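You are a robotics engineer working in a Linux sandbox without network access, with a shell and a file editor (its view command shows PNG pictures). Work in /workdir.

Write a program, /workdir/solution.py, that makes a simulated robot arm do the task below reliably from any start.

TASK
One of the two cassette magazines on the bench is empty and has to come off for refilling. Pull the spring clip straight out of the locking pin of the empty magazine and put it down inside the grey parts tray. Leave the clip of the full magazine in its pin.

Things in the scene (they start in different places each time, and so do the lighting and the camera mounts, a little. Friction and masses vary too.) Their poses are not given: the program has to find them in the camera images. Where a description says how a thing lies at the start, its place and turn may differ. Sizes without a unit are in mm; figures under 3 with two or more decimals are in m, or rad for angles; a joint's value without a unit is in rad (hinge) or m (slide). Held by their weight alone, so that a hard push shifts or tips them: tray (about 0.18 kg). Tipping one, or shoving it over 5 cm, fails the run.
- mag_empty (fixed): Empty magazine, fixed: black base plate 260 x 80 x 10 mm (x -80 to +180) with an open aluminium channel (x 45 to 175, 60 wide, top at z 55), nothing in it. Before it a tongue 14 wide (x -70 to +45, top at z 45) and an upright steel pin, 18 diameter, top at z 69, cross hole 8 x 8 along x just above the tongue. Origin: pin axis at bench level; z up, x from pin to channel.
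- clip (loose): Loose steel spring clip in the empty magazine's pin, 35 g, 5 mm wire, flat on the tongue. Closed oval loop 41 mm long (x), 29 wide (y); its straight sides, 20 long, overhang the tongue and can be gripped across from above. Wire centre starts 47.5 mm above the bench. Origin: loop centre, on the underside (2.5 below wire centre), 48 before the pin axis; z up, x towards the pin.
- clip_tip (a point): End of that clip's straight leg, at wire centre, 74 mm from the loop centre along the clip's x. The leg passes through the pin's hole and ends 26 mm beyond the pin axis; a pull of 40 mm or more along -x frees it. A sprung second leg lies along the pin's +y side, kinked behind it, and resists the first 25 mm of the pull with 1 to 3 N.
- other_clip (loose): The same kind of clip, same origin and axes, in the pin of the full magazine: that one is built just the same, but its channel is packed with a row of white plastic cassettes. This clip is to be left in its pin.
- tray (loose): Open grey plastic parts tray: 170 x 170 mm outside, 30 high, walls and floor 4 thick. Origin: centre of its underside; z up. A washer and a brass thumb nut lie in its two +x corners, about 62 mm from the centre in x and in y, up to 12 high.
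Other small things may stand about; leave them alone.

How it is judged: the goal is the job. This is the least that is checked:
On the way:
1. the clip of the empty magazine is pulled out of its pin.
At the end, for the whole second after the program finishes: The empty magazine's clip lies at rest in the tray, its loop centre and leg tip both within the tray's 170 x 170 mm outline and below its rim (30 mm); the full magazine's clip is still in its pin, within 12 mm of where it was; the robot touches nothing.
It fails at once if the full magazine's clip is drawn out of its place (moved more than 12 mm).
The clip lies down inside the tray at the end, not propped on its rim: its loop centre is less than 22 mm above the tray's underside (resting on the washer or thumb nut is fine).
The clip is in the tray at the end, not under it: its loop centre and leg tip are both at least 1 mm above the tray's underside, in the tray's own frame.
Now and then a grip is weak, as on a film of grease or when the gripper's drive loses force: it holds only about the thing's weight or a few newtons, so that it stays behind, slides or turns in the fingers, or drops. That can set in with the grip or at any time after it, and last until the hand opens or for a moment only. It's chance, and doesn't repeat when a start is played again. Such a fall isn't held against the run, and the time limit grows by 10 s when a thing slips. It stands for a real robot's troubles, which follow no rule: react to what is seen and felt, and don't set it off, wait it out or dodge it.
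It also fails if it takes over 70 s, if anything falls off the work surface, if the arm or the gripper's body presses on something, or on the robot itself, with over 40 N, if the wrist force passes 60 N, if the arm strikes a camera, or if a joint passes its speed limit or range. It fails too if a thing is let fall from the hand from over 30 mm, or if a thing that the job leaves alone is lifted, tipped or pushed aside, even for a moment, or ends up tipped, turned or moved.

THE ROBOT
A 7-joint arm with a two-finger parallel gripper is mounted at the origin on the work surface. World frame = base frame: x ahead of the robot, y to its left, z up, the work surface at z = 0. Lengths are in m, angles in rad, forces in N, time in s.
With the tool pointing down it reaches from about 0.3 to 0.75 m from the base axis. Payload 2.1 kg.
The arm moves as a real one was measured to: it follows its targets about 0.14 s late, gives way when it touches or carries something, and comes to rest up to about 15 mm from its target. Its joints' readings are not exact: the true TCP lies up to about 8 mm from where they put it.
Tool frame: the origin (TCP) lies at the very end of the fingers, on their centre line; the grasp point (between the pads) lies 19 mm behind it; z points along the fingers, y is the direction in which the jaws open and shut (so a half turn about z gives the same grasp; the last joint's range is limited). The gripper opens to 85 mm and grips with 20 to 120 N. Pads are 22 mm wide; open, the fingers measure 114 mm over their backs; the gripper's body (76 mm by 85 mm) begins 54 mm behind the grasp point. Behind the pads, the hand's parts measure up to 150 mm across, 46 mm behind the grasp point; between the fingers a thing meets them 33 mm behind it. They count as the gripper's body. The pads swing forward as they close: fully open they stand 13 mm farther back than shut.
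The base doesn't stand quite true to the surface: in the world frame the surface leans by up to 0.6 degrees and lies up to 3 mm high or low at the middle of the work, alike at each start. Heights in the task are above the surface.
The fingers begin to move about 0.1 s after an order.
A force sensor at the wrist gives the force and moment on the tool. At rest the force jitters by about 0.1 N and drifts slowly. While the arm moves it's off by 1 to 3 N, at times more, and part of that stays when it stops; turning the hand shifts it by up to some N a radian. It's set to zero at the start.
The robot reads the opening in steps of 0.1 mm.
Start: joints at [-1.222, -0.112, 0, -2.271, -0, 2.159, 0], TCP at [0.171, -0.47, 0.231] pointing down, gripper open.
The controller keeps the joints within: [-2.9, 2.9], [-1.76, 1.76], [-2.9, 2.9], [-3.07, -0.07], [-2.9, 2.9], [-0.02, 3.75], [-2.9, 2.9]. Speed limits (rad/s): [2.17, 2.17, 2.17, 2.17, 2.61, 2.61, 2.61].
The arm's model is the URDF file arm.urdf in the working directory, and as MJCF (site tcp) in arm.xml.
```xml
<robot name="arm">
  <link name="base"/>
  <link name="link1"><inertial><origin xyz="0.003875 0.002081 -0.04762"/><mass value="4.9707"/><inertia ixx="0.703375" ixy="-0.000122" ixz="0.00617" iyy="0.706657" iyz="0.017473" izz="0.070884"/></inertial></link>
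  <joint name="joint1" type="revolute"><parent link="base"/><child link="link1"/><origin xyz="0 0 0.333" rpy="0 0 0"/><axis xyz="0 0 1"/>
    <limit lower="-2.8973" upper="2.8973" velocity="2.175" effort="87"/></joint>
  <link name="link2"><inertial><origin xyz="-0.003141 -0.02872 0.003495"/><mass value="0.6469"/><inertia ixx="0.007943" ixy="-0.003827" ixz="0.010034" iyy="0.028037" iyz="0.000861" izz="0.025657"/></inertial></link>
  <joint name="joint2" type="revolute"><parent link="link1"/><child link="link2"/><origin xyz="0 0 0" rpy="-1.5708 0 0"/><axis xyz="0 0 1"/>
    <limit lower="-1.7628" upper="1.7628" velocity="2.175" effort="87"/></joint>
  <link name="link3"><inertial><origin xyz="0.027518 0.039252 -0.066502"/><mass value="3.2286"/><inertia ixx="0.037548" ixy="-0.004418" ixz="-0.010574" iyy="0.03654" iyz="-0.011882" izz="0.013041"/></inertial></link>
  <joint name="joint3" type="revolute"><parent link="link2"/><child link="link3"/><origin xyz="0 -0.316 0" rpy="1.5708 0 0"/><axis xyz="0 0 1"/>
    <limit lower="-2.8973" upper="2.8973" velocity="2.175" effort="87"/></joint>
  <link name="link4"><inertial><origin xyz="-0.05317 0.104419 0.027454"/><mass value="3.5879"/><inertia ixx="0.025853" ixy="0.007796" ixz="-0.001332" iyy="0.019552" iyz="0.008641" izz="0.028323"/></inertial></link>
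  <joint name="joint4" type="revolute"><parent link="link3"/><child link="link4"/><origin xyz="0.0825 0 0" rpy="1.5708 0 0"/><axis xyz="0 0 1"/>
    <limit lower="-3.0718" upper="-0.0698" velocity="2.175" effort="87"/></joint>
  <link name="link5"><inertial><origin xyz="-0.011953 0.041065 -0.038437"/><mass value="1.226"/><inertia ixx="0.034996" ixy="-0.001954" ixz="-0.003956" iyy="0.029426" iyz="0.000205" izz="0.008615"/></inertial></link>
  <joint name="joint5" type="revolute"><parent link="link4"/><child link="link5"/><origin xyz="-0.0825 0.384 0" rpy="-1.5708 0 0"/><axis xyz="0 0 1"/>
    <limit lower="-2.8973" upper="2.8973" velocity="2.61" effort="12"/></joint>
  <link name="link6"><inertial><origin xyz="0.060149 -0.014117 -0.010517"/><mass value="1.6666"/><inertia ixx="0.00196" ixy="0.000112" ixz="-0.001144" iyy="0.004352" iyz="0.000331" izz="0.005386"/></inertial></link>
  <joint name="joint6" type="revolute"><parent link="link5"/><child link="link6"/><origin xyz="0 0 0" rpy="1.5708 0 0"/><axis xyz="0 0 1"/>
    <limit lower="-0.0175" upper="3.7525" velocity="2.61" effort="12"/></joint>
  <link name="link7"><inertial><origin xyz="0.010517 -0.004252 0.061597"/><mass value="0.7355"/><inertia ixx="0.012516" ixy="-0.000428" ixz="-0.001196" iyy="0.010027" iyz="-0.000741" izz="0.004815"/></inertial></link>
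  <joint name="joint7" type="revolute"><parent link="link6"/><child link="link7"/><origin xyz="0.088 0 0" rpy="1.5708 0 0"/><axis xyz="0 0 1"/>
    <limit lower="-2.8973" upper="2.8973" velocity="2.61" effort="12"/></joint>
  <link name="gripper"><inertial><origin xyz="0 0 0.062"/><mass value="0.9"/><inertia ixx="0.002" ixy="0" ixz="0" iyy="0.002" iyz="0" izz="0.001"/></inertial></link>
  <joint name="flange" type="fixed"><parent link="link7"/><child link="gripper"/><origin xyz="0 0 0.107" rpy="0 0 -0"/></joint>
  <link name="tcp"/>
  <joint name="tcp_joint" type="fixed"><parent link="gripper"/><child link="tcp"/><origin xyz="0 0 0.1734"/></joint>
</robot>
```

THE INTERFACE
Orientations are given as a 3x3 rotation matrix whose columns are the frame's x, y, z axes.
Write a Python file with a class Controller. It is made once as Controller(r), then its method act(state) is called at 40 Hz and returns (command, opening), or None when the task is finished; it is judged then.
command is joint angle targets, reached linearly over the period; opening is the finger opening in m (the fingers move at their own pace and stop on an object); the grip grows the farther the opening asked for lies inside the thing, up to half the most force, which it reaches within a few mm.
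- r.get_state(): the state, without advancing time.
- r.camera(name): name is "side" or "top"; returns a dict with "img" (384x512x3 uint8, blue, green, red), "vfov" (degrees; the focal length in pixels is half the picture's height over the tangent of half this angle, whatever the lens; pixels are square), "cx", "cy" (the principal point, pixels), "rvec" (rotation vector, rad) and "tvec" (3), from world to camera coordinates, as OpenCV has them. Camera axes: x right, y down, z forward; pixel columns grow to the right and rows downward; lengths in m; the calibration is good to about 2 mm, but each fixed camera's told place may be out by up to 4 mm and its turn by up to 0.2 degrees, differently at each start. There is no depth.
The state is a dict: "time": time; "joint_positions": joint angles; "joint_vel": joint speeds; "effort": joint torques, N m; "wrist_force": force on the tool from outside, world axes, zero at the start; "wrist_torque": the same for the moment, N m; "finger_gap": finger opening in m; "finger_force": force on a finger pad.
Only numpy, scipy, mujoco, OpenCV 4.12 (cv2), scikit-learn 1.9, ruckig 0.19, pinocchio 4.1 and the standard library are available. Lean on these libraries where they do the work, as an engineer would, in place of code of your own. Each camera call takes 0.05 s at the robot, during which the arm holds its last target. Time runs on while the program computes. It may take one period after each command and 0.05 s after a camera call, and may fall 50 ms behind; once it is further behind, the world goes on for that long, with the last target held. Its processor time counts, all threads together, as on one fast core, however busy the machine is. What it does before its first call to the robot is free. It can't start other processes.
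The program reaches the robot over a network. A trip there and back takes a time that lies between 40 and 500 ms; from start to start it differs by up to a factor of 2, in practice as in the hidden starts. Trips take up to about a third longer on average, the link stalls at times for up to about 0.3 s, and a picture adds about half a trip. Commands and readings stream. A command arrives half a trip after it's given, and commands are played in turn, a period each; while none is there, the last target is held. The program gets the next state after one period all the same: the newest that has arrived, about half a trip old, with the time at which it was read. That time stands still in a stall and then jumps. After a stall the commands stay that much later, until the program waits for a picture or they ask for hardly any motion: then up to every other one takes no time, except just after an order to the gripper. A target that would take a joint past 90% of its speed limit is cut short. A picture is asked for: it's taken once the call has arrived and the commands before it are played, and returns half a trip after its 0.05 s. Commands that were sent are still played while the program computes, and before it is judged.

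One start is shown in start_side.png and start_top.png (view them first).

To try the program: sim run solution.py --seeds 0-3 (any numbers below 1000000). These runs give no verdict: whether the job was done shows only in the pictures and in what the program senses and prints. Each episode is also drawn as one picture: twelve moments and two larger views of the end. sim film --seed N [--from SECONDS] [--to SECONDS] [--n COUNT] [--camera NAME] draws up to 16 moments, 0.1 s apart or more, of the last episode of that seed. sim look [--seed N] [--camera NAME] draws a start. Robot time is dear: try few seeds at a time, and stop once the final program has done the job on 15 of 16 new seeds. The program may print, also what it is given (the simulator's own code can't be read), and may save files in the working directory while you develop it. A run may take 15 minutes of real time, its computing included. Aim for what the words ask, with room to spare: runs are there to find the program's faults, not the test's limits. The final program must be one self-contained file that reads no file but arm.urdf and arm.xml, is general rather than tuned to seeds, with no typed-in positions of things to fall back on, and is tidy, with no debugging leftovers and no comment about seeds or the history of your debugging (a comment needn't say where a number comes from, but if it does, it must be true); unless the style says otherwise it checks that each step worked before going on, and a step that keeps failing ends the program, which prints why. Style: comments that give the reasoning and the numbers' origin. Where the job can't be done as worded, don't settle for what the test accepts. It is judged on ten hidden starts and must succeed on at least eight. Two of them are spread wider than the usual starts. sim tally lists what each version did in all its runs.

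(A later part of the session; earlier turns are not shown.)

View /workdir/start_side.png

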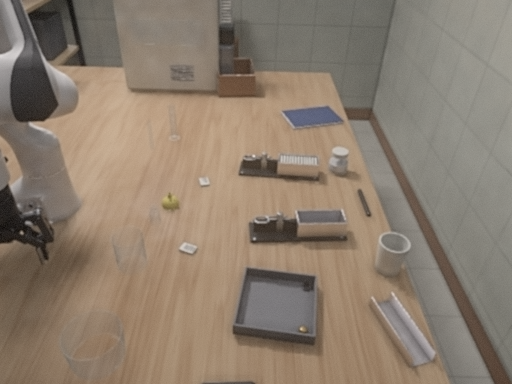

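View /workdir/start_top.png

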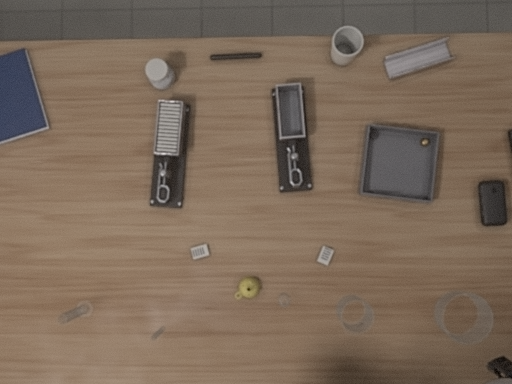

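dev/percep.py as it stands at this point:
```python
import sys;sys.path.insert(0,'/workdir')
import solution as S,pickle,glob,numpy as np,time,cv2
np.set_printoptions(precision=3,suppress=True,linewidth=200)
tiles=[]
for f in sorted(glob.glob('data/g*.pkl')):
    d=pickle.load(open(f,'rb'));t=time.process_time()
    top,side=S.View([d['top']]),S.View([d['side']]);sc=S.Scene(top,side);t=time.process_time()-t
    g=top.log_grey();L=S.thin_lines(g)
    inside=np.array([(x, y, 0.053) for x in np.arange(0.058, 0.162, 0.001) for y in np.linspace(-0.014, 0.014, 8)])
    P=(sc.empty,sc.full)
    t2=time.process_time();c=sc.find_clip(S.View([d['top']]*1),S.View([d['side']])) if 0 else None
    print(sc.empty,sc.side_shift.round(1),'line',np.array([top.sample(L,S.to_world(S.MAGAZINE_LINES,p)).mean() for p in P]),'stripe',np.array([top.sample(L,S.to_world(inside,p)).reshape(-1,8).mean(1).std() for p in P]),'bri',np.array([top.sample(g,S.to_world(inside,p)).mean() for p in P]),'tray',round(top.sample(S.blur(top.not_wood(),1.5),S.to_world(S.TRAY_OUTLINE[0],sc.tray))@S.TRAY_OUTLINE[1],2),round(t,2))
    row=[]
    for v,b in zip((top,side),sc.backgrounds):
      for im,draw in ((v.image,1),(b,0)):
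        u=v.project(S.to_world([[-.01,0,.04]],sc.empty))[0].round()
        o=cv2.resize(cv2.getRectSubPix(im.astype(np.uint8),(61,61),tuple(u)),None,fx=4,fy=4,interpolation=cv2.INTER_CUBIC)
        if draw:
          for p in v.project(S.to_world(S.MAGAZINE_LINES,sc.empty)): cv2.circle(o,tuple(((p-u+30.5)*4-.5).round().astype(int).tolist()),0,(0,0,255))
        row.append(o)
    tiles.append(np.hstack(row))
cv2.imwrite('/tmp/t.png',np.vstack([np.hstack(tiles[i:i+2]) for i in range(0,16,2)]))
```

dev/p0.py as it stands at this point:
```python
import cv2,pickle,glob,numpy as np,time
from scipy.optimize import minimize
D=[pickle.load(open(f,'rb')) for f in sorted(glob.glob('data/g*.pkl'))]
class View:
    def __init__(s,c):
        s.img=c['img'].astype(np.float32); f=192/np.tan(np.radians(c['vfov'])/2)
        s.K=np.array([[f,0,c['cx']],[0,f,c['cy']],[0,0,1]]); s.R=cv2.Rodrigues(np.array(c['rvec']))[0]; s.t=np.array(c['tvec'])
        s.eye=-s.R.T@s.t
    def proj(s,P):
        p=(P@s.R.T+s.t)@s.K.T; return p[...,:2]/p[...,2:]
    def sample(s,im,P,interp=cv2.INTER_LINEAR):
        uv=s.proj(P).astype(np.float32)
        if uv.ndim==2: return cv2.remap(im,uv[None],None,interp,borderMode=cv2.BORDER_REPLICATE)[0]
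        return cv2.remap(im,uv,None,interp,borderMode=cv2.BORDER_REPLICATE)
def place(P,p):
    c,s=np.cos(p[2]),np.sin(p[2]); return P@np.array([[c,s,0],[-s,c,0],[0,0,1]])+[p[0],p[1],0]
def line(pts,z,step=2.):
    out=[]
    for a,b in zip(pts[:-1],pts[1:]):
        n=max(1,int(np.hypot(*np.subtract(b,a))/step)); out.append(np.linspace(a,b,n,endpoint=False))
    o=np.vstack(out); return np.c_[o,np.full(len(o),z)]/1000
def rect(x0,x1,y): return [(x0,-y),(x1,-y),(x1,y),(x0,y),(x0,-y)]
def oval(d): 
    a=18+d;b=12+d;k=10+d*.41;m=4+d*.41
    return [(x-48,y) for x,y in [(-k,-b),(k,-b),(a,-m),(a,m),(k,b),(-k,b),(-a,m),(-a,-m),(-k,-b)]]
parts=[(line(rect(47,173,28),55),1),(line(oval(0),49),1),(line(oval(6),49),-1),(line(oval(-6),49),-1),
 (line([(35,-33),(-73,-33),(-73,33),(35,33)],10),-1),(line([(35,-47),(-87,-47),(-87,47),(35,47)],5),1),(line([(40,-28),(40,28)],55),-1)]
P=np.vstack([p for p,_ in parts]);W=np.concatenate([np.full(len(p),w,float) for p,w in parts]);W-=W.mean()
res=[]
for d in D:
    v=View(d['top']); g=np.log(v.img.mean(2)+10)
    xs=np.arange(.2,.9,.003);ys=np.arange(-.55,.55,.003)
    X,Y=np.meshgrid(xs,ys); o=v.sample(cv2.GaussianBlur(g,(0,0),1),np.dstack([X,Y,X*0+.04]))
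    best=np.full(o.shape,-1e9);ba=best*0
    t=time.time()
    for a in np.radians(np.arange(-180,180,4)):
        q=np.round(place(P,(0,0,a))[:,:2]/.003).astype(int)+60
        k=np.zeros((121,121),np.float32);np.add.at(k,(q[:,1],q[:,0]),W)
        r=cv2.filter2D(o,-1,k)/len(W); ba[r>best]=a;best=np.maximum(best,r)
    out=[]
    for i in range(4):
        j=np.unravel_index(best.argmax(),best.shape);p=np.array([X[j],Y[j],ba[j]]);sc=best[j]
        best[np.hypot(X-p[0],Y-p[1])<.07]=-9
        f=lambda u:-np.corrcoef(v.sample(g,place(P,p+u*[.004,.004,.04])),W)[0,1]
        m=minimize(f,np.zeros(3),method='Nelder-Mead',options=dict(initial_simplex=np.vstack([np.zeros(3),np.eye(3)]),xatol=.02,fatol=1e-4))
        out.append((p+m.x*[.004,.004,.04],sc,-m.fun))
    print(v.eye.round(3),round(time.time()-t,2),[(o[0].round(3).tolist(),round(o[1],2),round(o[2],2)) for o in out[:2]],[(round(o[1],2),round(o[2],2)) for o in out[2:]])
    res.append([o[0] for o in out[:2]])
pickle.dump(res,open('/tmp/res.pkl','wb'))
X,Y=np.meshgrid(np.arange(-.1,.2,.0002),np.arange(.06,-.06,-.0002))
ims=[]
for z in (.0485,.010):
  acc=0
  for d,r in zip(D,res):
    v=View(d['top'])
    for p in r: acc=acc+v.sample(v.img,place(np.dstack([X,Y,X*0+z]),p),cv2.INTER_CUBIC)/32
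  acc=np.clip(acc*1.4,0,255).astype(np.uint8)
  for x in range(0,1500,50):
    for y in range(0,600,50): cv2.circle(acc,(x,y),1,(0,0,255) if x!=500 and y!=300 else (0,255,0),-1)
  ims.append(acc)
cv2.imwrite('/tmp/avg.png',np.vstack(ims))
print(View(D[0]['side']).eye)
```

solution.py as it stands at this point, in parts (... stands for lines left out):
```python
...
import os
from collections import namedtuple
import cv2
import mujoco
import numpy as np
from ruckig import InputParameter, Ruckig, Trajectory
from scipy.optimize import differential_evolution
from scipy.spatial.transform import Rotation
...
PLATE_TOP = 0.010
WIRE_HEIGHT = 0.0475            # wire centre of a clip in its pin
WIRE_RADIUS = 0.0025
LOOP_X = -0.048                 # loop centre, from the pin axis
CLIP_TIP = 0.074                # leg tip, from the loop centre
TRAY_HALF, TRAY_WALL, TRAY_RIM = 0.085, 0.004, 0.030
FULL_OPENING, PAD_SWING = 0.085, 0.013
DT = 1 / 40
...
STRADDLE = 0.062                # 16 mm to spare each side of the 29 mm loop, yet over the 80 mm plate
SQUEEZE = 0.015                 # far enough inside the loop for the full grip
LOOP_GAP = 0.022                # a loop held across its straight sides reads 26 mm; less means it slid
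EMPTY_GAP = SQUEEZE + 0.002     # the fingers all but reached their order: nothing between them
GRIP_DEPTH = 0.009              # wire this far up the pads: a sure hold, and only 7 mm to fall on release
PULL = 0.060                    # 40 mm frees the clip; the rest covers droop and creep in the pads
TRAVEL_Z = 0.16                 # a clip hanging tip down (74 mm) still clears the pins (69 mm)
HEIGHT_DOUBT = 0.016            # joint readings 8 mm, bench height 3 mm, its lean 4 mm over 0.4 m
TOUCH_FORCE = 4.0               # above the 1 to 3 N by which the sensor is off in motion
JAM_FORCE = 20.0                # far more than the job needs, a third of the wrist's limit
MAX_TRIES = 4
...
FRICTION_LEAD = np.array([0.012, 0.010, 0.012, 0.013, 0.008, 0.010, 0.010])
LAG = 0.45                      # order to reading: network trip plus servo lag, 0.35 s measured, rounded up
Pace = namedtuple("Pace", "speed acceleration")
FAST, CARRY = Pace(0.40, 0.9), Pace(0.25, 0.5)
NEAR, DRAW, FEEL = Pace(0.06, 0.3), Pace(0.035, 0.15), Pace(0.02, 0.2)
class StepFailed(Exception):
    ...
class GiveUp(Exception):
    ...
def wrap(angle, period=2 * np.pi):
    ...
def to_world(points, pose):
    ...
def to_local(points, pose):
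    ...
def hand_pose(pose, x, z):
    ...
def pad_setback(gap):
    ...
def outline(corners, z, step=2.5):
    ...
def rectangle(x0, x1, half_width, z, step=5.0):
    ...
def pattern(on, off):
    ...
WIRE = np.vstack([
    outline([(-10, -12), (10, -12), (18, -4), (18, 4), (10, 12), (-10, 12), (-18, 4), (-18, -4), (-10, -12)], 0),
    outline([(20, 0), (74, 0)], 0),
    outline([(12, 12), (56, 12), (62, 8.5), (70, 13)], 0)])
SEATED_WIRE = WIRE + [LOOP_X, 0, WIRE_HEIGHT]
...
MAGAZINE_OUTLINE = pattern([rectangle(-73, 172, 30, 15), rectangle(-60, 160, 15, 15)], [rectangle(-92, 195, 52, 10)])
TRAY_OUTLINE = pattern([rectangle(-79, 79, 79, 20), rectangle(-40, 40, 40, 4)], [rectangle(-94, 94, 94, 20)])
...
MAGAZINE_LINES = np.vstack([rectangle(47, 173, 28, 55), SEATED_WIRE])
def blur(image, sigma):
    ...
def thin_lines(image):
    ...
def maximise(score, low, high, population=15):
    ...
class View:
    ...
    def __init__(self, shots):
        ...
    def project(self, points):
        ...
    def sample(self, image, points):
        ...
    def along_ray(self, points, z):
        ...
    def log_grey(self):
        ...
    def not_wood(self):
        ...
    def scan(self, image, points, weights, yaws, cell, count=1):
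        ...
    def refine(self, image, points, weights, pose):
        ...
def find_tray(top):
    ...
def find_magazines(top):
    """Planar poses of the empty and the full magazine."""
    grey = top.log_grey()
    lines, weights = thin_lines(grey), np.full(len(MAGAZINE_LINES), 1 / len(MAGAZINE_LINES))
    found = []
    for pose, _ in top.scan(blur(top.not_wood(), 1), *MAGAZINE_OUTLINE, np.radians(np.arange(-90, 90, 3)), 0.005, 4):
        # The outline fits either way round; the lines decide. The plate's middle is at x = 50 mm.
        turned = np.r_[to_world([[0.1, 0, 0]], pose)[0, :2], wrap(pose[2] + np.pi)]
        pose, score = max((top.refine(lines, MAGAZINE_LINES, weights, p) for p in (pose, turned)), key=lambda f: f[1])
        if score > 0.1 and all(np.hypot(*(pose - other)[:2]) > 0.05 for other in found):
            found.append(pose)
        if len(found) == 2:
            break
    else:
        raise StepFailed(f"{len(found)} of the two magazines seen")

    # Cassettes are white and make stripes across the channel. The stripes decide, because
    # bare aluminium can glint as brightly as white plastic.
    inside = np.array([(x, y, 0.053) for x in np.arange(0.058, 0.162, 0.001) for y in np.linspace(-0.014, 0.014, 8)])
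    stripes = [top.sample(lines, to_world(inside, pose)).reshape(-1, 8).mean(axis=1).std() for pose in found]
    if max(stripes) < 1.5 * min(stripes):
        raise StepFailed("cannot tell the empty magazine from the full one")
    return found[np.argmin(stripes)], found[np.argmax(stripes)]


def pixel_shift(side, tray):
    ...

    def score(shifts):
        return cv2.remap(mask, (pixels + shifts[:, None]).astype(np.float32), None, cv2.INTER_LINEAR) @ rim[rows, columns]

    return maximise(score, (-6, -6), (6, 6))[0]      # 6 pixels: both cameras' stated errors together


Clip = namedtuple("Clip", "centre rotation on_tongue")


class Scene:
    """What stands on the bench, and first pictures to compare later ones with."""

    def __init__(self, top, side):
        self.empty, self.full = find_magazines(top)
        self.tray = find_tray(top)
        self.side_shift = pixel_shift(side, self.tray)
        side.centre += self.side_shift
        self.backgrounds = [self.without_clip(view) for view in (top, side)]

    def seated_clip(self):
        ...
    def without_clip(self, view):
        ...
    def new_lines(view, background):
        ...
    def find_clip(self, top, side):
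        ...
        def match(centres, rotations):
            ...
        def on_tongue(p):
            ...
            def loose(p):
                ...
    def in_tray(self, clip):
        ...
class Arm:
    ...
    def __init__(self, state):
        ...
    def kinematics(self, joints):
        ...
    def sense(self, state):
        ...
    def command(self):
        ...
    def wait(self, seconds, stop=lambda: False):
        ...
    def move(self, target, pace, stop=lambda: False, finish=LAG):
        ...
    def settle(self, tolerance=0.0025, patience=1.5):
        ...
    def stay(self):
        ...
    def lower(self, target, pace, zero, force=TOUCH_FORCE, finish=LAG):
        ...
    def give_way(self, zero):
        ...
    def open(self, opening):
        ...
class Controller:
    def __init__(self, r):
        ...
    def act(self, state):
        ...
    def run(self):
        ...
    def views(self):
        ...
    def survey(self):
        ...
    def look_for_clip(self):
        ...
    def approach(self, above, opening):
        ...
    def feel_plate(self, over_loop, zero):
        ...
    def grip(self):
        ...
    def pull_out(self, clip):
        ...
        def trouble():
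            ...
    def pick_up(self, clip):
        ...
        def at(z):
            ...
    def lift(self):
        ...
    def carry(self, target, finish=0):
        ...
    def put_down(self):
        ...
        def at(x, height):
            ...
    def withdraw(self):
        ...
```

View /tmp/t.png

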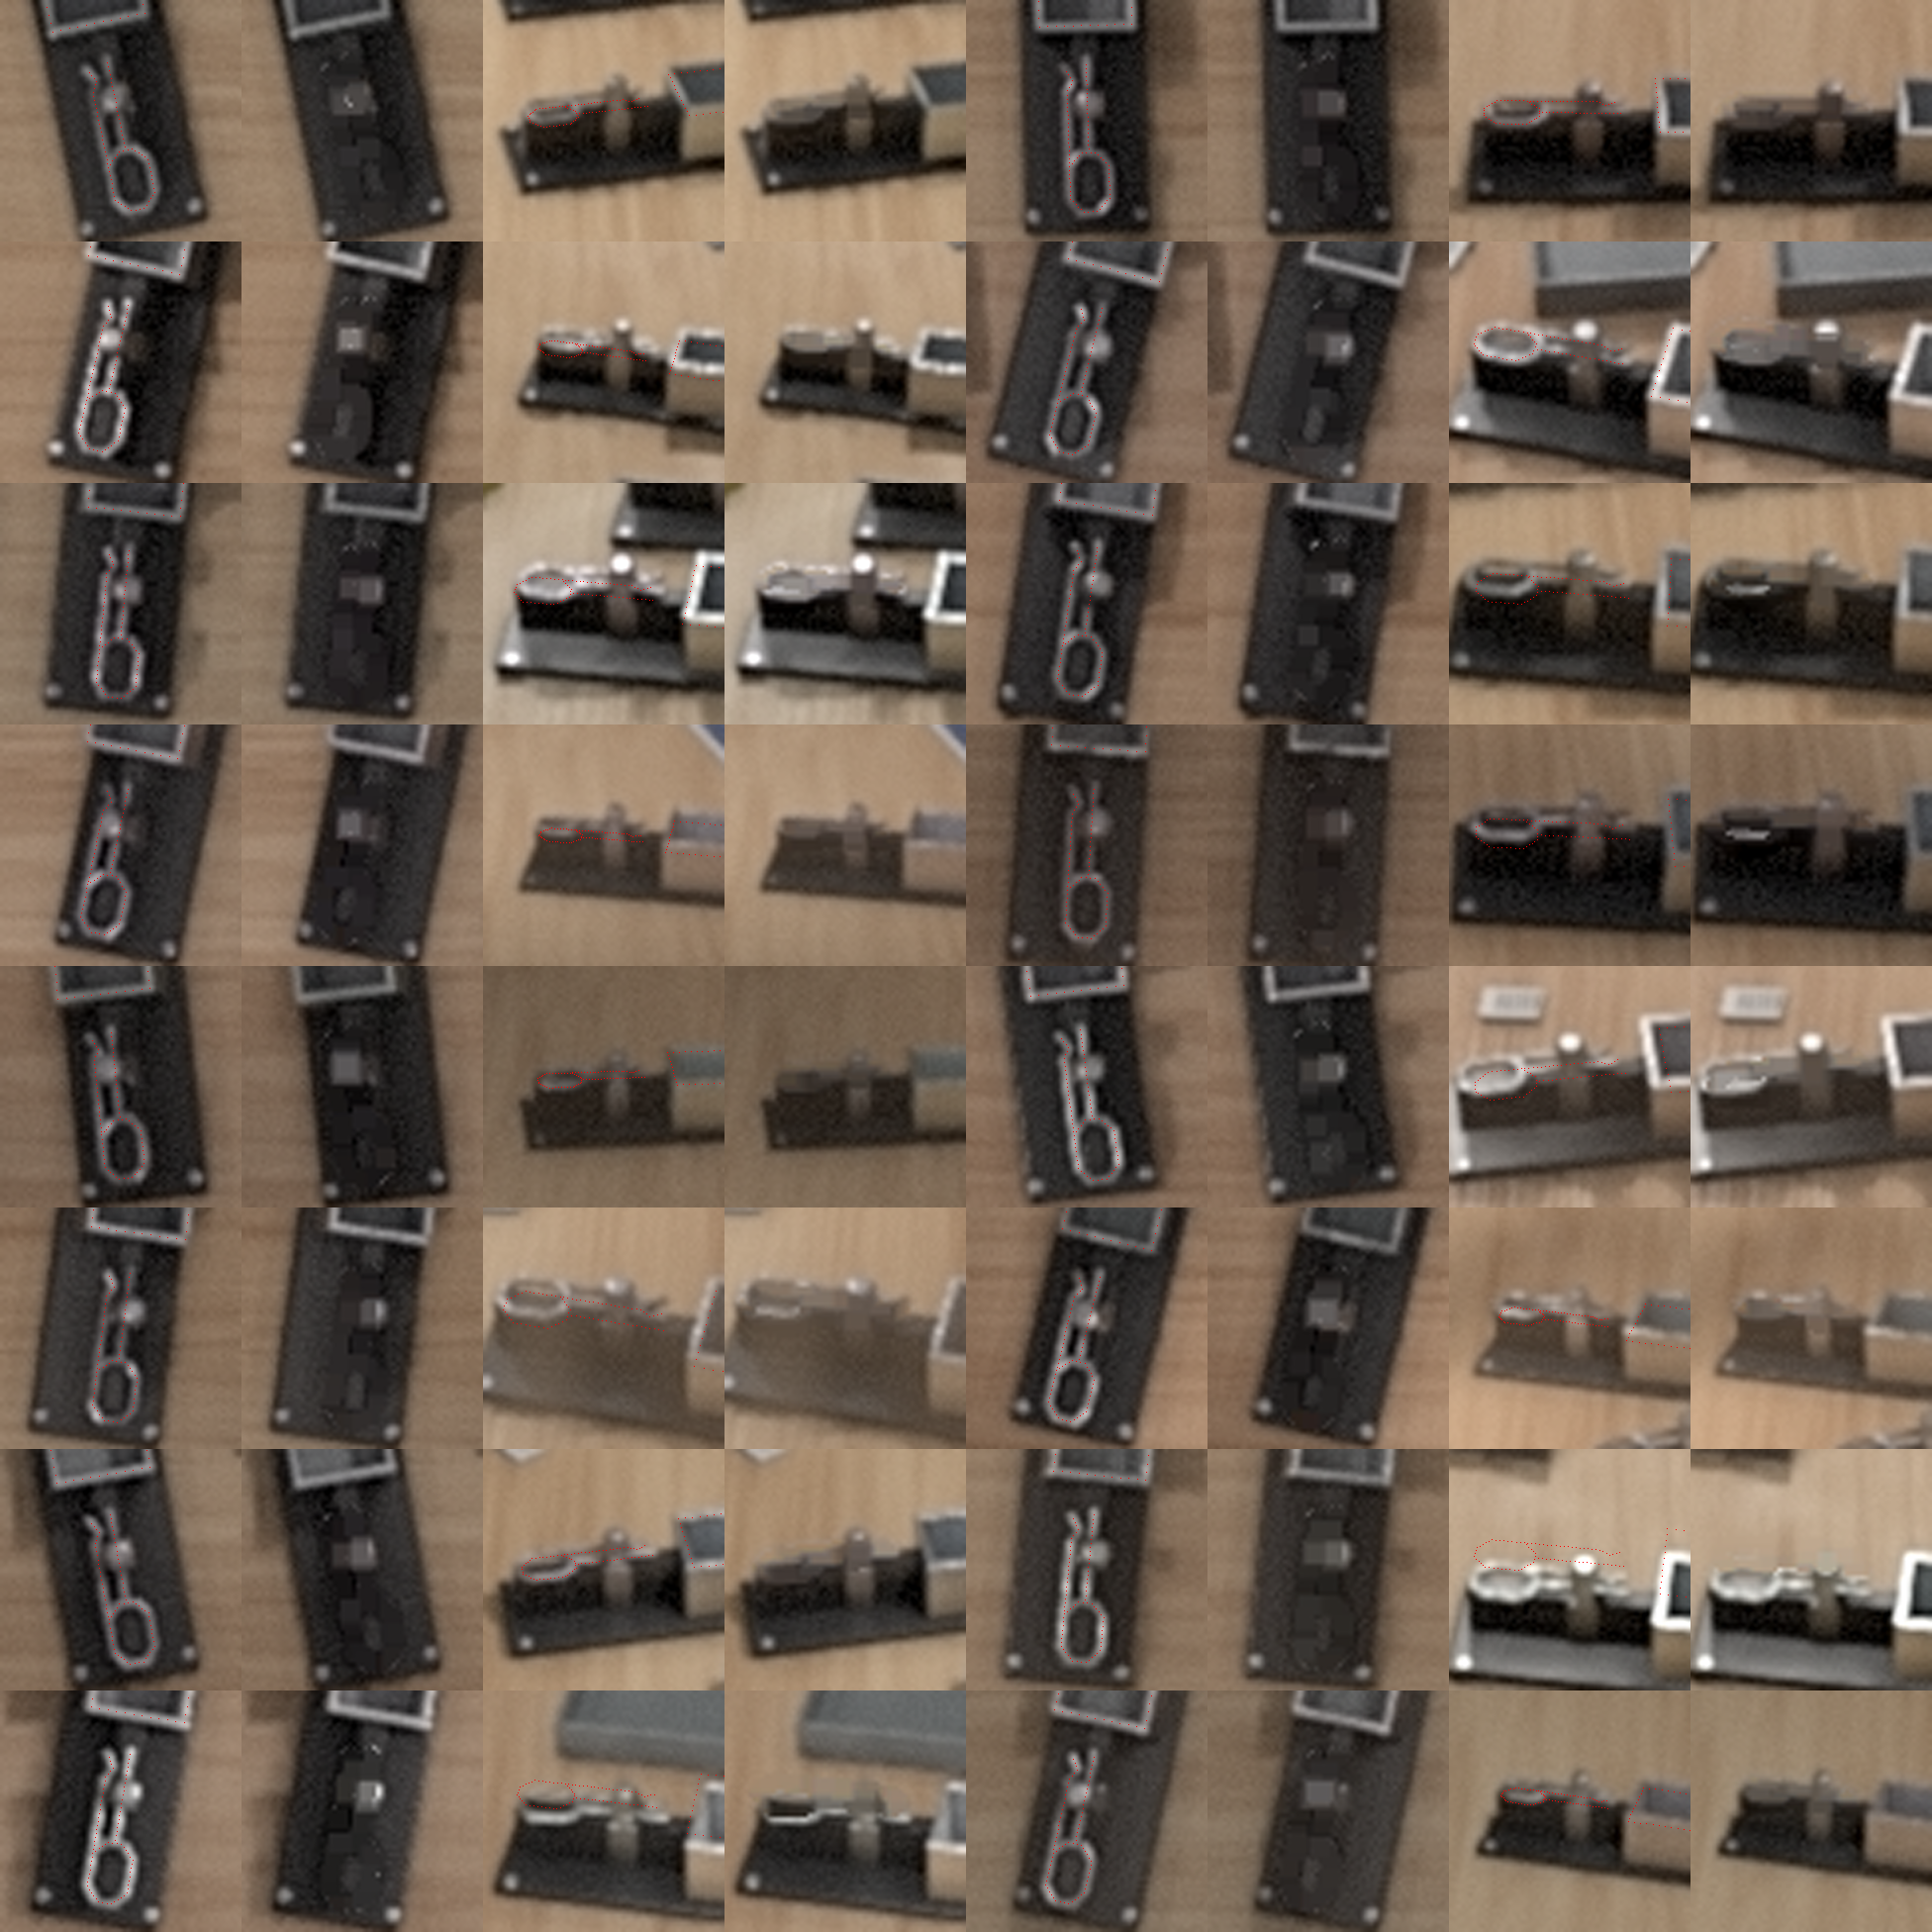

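```bash
cd /workdir; python - <<'E'
s=open('solution.py').read()
a=s.index("    # Cassettes are white and make");b=s.index("Clip = namedtuple")
s=s[:a]+'''    stripes = [stripe_contrast(top, grey, pose) for pose in found]
    if max(stripes) < 2 * min(stripes):
        raise StepFailed("cannot tell the empty magazine from the full one")
    return found[np.argmin(stripes)], found[np.argmax(stripes)]


def stripe_contrast(top, grey, magazine):
    """Strength of the stripes that cassettes make across a channel (one every 9.3 mm in the pictures).

    Whiteness would be a weaker sign, because bare aluminium can glint as brightly as plastic.
    """
    along = np.arange(0.055, 0.165, 0.001)
    inside = [(x, y, 0.053) for x in along for y in np.linspace(-0.016, 0.016, 9)]
    profile = top.sample(grey, to_world(inside, magazine)).reshape(len(along), -1).mean(axis=1)
    spectrum = abs(np.fft.rfft((profile - profile.mean()) * np.hanning(len(along)), 512)) / len(along)
    frequency = np.fft.rfftfreq(512, 0.001)
    return spectrum[(frequency > 1 / 0.011) & (frequency < 1 / 0.008)].max()


def pixel_shift(side, tray, magazines):
    """Shift that makes the side camera agree with the top one on where the things' edges are."""
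    edges = [to_world(rectangle(-85, 85, 85, z), tray) for z in (0, 30)]
    edges += [to_world(rectangle(*box), pose) for pose in magazines for box in ((-80, 180, 40, 0), (45, 175, 30, 55))]
    pixels = side.project(np.vstack(edges))
    colour = np.log(side.image + 10)
    gradient = np.sqrt(sum(cv2.Sobel(colour, -1, *d) ** 2 for d in ((1, 0), (0, 1))).sum(axis=2))

    def score(shifts):
        return cv2.remap(gradient, (pixels + shifts[:, None]).astype(np.float32), None, cv2.INTER_LINEAR).mean(axis=1)

    return maximise(score, (-5, -5), (5, 5), 30)[0]     # 5 pixels: both cameras' stated errors together


'''+s[b:]
s=s.replace("pixel_shift(side, self.tray)","pixel_shift(side, self.tray, (self.empty, self.full))")
s=s.replace('''    grey = top.log_grey()
    lines, weights''','''    grey = top.log_grey()
    lines, weights''')
open('solution.py','w').write(s)
p=open('dev/percep.py').read()
p=p.replace("top.sample(L,S.to_world(inside,p)).reshape(-1,8).mean(1).std()","S.stripe_contrast(top,g,p)*100")
p=p.replace("((v.image,1),(b,0))","((v.image,1),)").replace("zip((top,side),sc.backgrounds)","zip((side,),sc.backgrounds)").replace("tiles[i:i+2]) for i in range(0,16,2)","tiles[i:i+4]) for i in range(0,16,4)").replace("fx=4,fy=4","fx=6,fy=6").replace("*4-.5","*6-.5").replace(",0,(0,0,255)",",1,(0,0,255)")
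open('dev/percep.py','w').write(p)
E
python dev/percep.py
```

View /tmp/t.png

```text
[0.616 0.068 0.222] [1.5 0.2] line [0.355 0.249] stripe [0.07  2.899] bri [4.388 4.938] tray 0.89 0.32
[ 0.553 -0.092  0.043] [-1.4 -1.3] line [0.408 0.336] stripe [0.136 4.027] bri [4.319 4.964] tray 0.9 0.28
[ 0.622  0.249 -0.207] [1. 0.] line [0.433 0.333] stripe [0.127 3.135] bri [4.187 4.9  ] tray 0.9 0.29
[ 0.508 -0.256 -0.244] [0.6 0.3] line [0.355 0.274] stripe [0.082 3.057] bri [4.489 5.005] tray 0.9 0.33
[ 0.454 -0.156 -0.109] [ 0.4 -0.2] line [0.398 0.338] stripe [0.079 3.275] bri [4.32  4.962] tray 0.91 0.29
[ 0.58  -0.25  -0.134] [-0.4 -1.3] line [0.379 0.288] stripe [0.207 3.012] bri [4.49  5.044] tray 0.92 0.31
[ 0.596  0.328 -0.214] [0.1 0.4] line [0.327 0.254] stripe [0.076 3.117] bri [4.638 4.899] tray 0.91 0.3
[ 0.651 -0.222 -0.057] [ 0.3 -2.4] line [0.266 0.236] stripe [0.109 2.985] bri [4.36  4.937] tray 0.92 0.3
[0.563 0.3   0.14 ] [ 0.3 -0.2] line [0.36  0.365] stripe [0.086 3.047] bri [4.351 4.973] tray 0.88 0.31
[ 0.475 -0.206  0.137] [-0.7  0.2] line [0.413 0.284] stripe [0.06  3.294] bri [4.367 4.964] tray 0.92 0.29
[ 0.488 -0.305 -0.174] [ 1.5 -1.3] line [0.346 0.202] stripe [0.056 2.592] bri [4.428 4.973] tray 0.91 0.28
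[ 0.448  0.158 -0.242] [ 1.3 -1.6] line [0.36  0.314] stripe [0.076 3.262] bri [4.403 4.839] tray 0.92 0.3
[ 0.493 -0.059  0.183] [-1.3  0.6] line [0.404 0.242] stripe [0.123 3.615] bri [4.507 5.002] tray 0.83 0.31
[ 0.57  -0.231 -0.121] [-1.   0.6] line [0.351 0.291] stripe [0.074 3.016] bri [4.51  5.028] tray 0.89 0.33
[ 0.52  -0.15  -0.158] [-0.7 -0.1] line [0.465 0.39 ] stripe [0.093 3.807] bri [4.493 5.01 ] tray 0.9 0.31
[ 0.533  0.231 -0.23 ] [-0.2 -0.5] line [0.33  0.305] stripe [0.111 3.209] bri [4.565 5.004] tray 0.88 0.3
```

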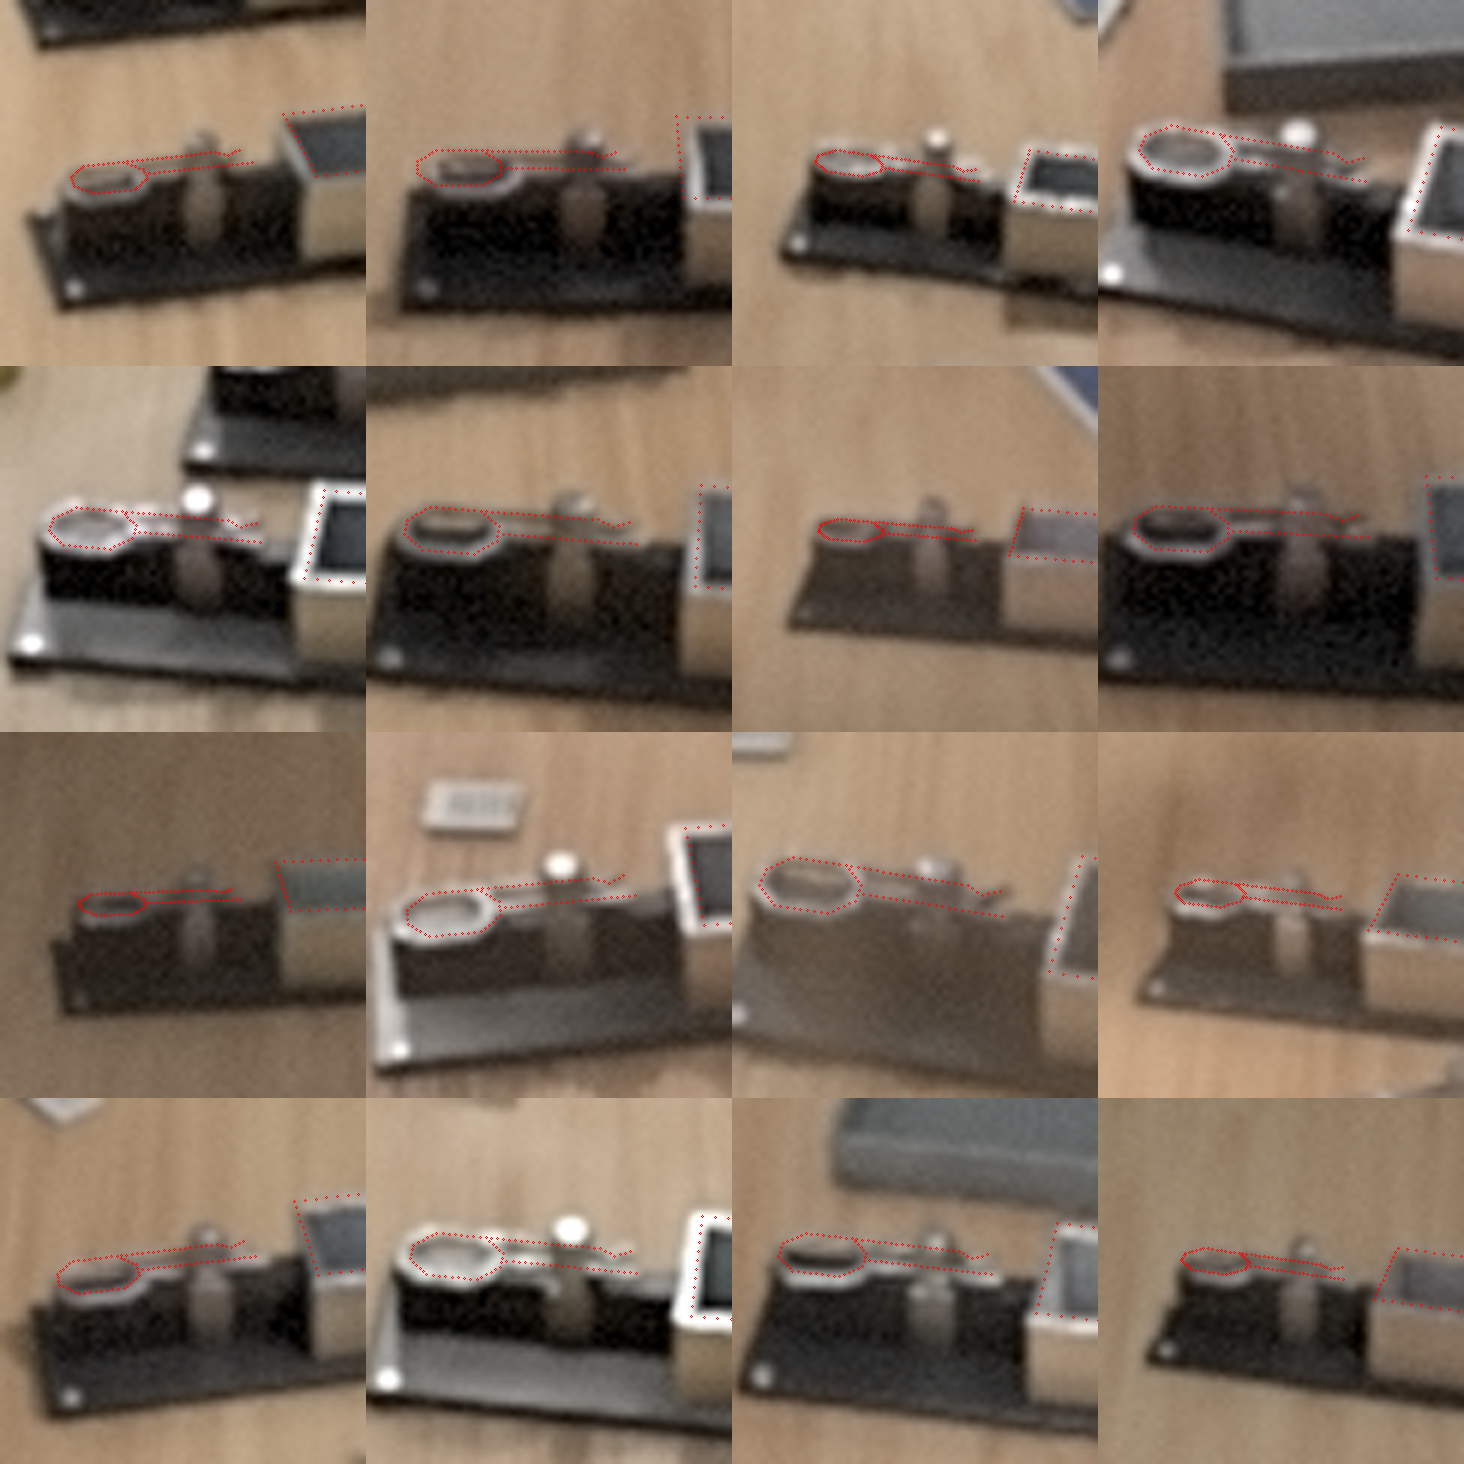

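```bash
cd /workdir; cat > dev/wrap.py <<'E'
import sys,os,pickle,numpy as np
sys.path.insert(0,'/workdir')
import solution as S
np.set_printoptions(precision=3,suppress=True,linewidth=200)
class Spy:
    def __init__(s,r): s.r=r;s.shots=[]
    def get_state(s): return s.r.get_state()
    def camera(s,n): c=s.r.camera(n);s.shots.append((n,c));return c
class Logged(S.Controller):
    def __init__(s,r):
        s.spy=Spy(r);super().__init__(s.spy);s.log=[];s.last=None;s.tag=''
    def stack(s):
        g=s.steps;n=[]
        while g is not None: n.append(g.gi_code.co_name);g=g.gi_yieldfrom
        return n[1:]
    def fault(s,st,out): return out
    def look_for_clip(s):
        c=yield from super().look_for_clip()
        print('  seen',c.centre,'ypr',c.rotation.as_euler('ZYX'),c.on_tongue,'in tray frame',S.to_local(c.centre,s.scene.tray),'mag frame',S.to_local(c.centre,s.scene.empty));return c
    def act(s,st):
        out=super().act(st)
        if out is None:
            f=f'/workdir/data/r_{os.getpid()}.pkl';pickle.dump((s.log,s.spy.shots),open(f,'wb'));print(f,'bench',s.bench_z,'mag',s.scene.empty,'tray',s.scene.tray);return None
        s.tag='/'.join(s.stack());a=s.arm
        out=s.fault(st,out)
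        s.log.append(dict(st,ref=a.goal.copy(),x=a.pose[:3].copy(),cmd=out[0],open=out[1],tag=s.tag))
        return out
Controller=Logged
E
cat > dev/phases.py <<'E'
import pickle,sys,numpy as np,itertools
np.set_printoptions(precision=1,suppress=True,linewidth=200,floatmode='fixed')
for f in sys.argv[1:]:
  log,_=pickle.load(open(f,'rb'));print(f)
  for k,g in itertools.groupby(log,lambda l:l['tag']):
    g=list(g);l=g[-1];F=np.array([x['wrist_force'] for x in g])
    print(f"{l['time']:.1f} {k:42s}",'x',l['x']*1000,'err',(l['x']-l['ref'][:3])*1000,'F',l['wrist_force'],'span',np.ptp(F,axis=0),f"g{l['finger_gap']*1000:.1f}")
E
sim run dev/wrap.py --seeds 2-4; python dev/phases.py data/r_*.pkl | tr -s ' '
```

```text
seed 2: stopped at 70.00 s: out of time (70.0 s, 3.99 s of it while the program computed)
  peaks (forces smoothed over 0.04 s; joint_speed as a share of its limit): {'wrist_N': 19.47, 'joint_speed': 0.49}
  printed:
    Try failed: the arm does not reach its target.
      seen [0.573 0.257 0.043] ypr [0.113 0.133 2.718] False in tray frame [-0.156  0.246  0.043] mag frame [-0.049 -0.003  0.043]
    Try failed: the fingers shut on nothing.
      seen [0.573 0.256 0.043] ypr [0.109 0.129 2.742] False in tray frame [-0.156  0.246  0.043] mag frame [-0.049 -0.003  0.043]
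    Try failed: the clip is caught.
      seen [0.575 0.256 0.044] ypr [-0.231 -0.036 -0.447] False in tray frame [-0.154  0.245  0.044] mag frame [-0.047 -0.003  0.044]
seed 3: ran (33.49 s, 1.59 s of it while the program computed)
  peaks (forces smoothed over 0.04 s; joint_speed as a share of its limit): {'wrist_N': 7.98, 'joint_speed': 0.44}
  printed:
      seen [ 0.598 -0.335  0.009] ypr [-0.072 -0.01  -0.052] False in tray frame [-0.025 -0.016  0.009] mag frame [ 0.035 -0.245  0.009]
    Done: the clip is seen lying in the tray.
    /workdir/data/r_4274.pkl bench 0.0044769016241712825 mag [ 0.552 -0.092  0.043] tray [ 0.625 -0.323 -0.135]
seed 4: stopped at 70.00 s: out of time (70.0 s, 3.85 s of it while the program computed)
  peaks (forces smoothed over 0.04 s; joint_speed as a share of its limit): {'wrist_N': 9.46, 'joint_speed': 0.52}
  printed:
    Try failed: the arm does not reach its target.
      seen [0.552 0.343 0.048] ypr [-0.183  0.     0.   ] True in tray frame [-0.191  0.318  0.048] mag frame [-0.046  0.005  0.048]
    Try failed: the fingers shut on nothing.
      seen [0.551 0.342 0.048] ypr [-0.164  0.     0.   ] True in tray frame [-0.191  0.317  0.048] mag frame [-0.047  0.004  0.048]
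    Try failed: the arm does not reach its target.
      seen [0.552 0.343 0.048] ypr [-0.17  0.    0.  ] True in tray frame [-0.19   0.318  0.048] mag frame [-0.046  0.005  0.048]
    Try failed: the fingers shut on nothing.
seed 2 drawn, picture: /workdir/pics/film_20_2.png
seed 3 drawn, picture: /workdir/pics/film_20_3.png
seed 4 drawn, picture: /workdir/pics/film_20_4.png
3 run
data/r_4274.pkl
4.2 pull_out/approach/move x [496.6 -95.1 96.2] err [-7.8 -1.4 23.7] F [ 0.1 0.5 -1.7] span [5.6 3.9 6.1] g62.0
4.6 pull_out/approach/move/wait x [506.0 -91.6 67.2] err [ 1.6 2.1 -5.3] F [-1.1 1.1 0.1] span [3.4 2.0 2.1] g62.0
6.1 pull_out/approach/settle x [505.3 -90.2 70.8] err [ 0.9 3.5 -1.7] F [-0.5 -0.2 -0.3] span [1.9 2.1 1.5] g62.0
8.8 pull_out/feel_plate/lower/move x [505.0 -85.2 7.6] err [ 0.5 8.5 16.2] F [-3.5 -1.1 7.7] span [3.6 3.2 8.7] g62.0
10.1 pull_out/move x [509.7 -92.2 31.7] err [ 5.3 1.5 -11.3] F [-0.3 0.7 -0.3] span [5.1 6.4 9.1] g62.0
10.5 pull_out/move/wait x [502.8 -93.9 40.6] err [-1.6 -0.2 -2.3] F [-1.6 -0.4 0.6] span [1.3 1.8 1.2] g62.0
12.0 pull_out/settle x [507.1 -87.5 44.4] err [2.7 6.2 1.4] F [-0.4 0.0 -0.4] span [1.8 2.6 1.6] g62.0
13.1 pull_out/grip x [505.4 -90.8 44.3] err [1.0 2.7 1.2] F [-1.2 5.7 1.6] span [2.2 8.3 4.3] g25.9
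15.2 pull_out/move x [457.9 -91.6 43.2] err [13.6 0.3 -0.2] F [-0.6 0.2 1.5] span [2.7 6.2 2.3] g25.9
15.7 pull_out/move/wait x [448.1 -91.7 43.1] err [ 3.9 0.3 -0.3] F [0.0 0.1 0.9] span [0.8 1.0 1.0] g25.9
16.5 pull_out/lift/move x [443.4 -90.6 50.9] err [ -0.9 1.3 -22.5] F [-0.8 -0.1 -1.1] span [1.5 0.6 2.6] g25.9
17.5 pull_out/lift/carry/move x [452.2 -92.6 131.7] err [ 7.9 -0.7 -28.3] F [-0.4 -0.6 -1.0] span [1.9 2.5 3.8] g25.9
20.2 put_down/carry/move x [ 635.1 -316.1 114.4] err [-2.3 8.2 26.0] F [ 0.1 0.2 -1.2] span [3.3 3.7 4.7] g25.9
20.7 put_down/carry/move/wait x [ 634.4 -330.5 82.6] err [-3.0 -6.2 -5.9] F [-2.1 -1.9 -0.8] span [2.2 4.0 2.5] g25.9
22.2 put_down/settle x [ 636.9 -326.7 95.1] err [-0.5 -2.4 6.7] F [-0.5 0.1 -0.3] span [4.4 3.9 3.2] g25.9
25.8 put_down/lower/move x [ 599.4 -315.1 8.3] err [ 1.6 3.8 15.6] F [0.1 2.4 4.2] span [ 5.4 5.4 10.4] g25.9
26.3 put_down/open/wait x [ 595.5 -319.9 7.8] err [-2.5 -2.0 -0.4] F [-0.3 0.5 0.2] span [3.4 5.1 7.3] g43.0
29.0 withdraw/move x [ 212.9 -455.0 218.3] err [ 42.0 14.8 -13.3] F [-0.8 -0.7 -0.3] span [5.8 5.5 6.3] g45.0
29.4 withdraw/move/wait x [ 164.7 -468.4 226.9] err [-6.2 1.5 -4.6] F [ 0.1 0.3 -0.1] span [2.4 1.5 1.4] g45.0
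```

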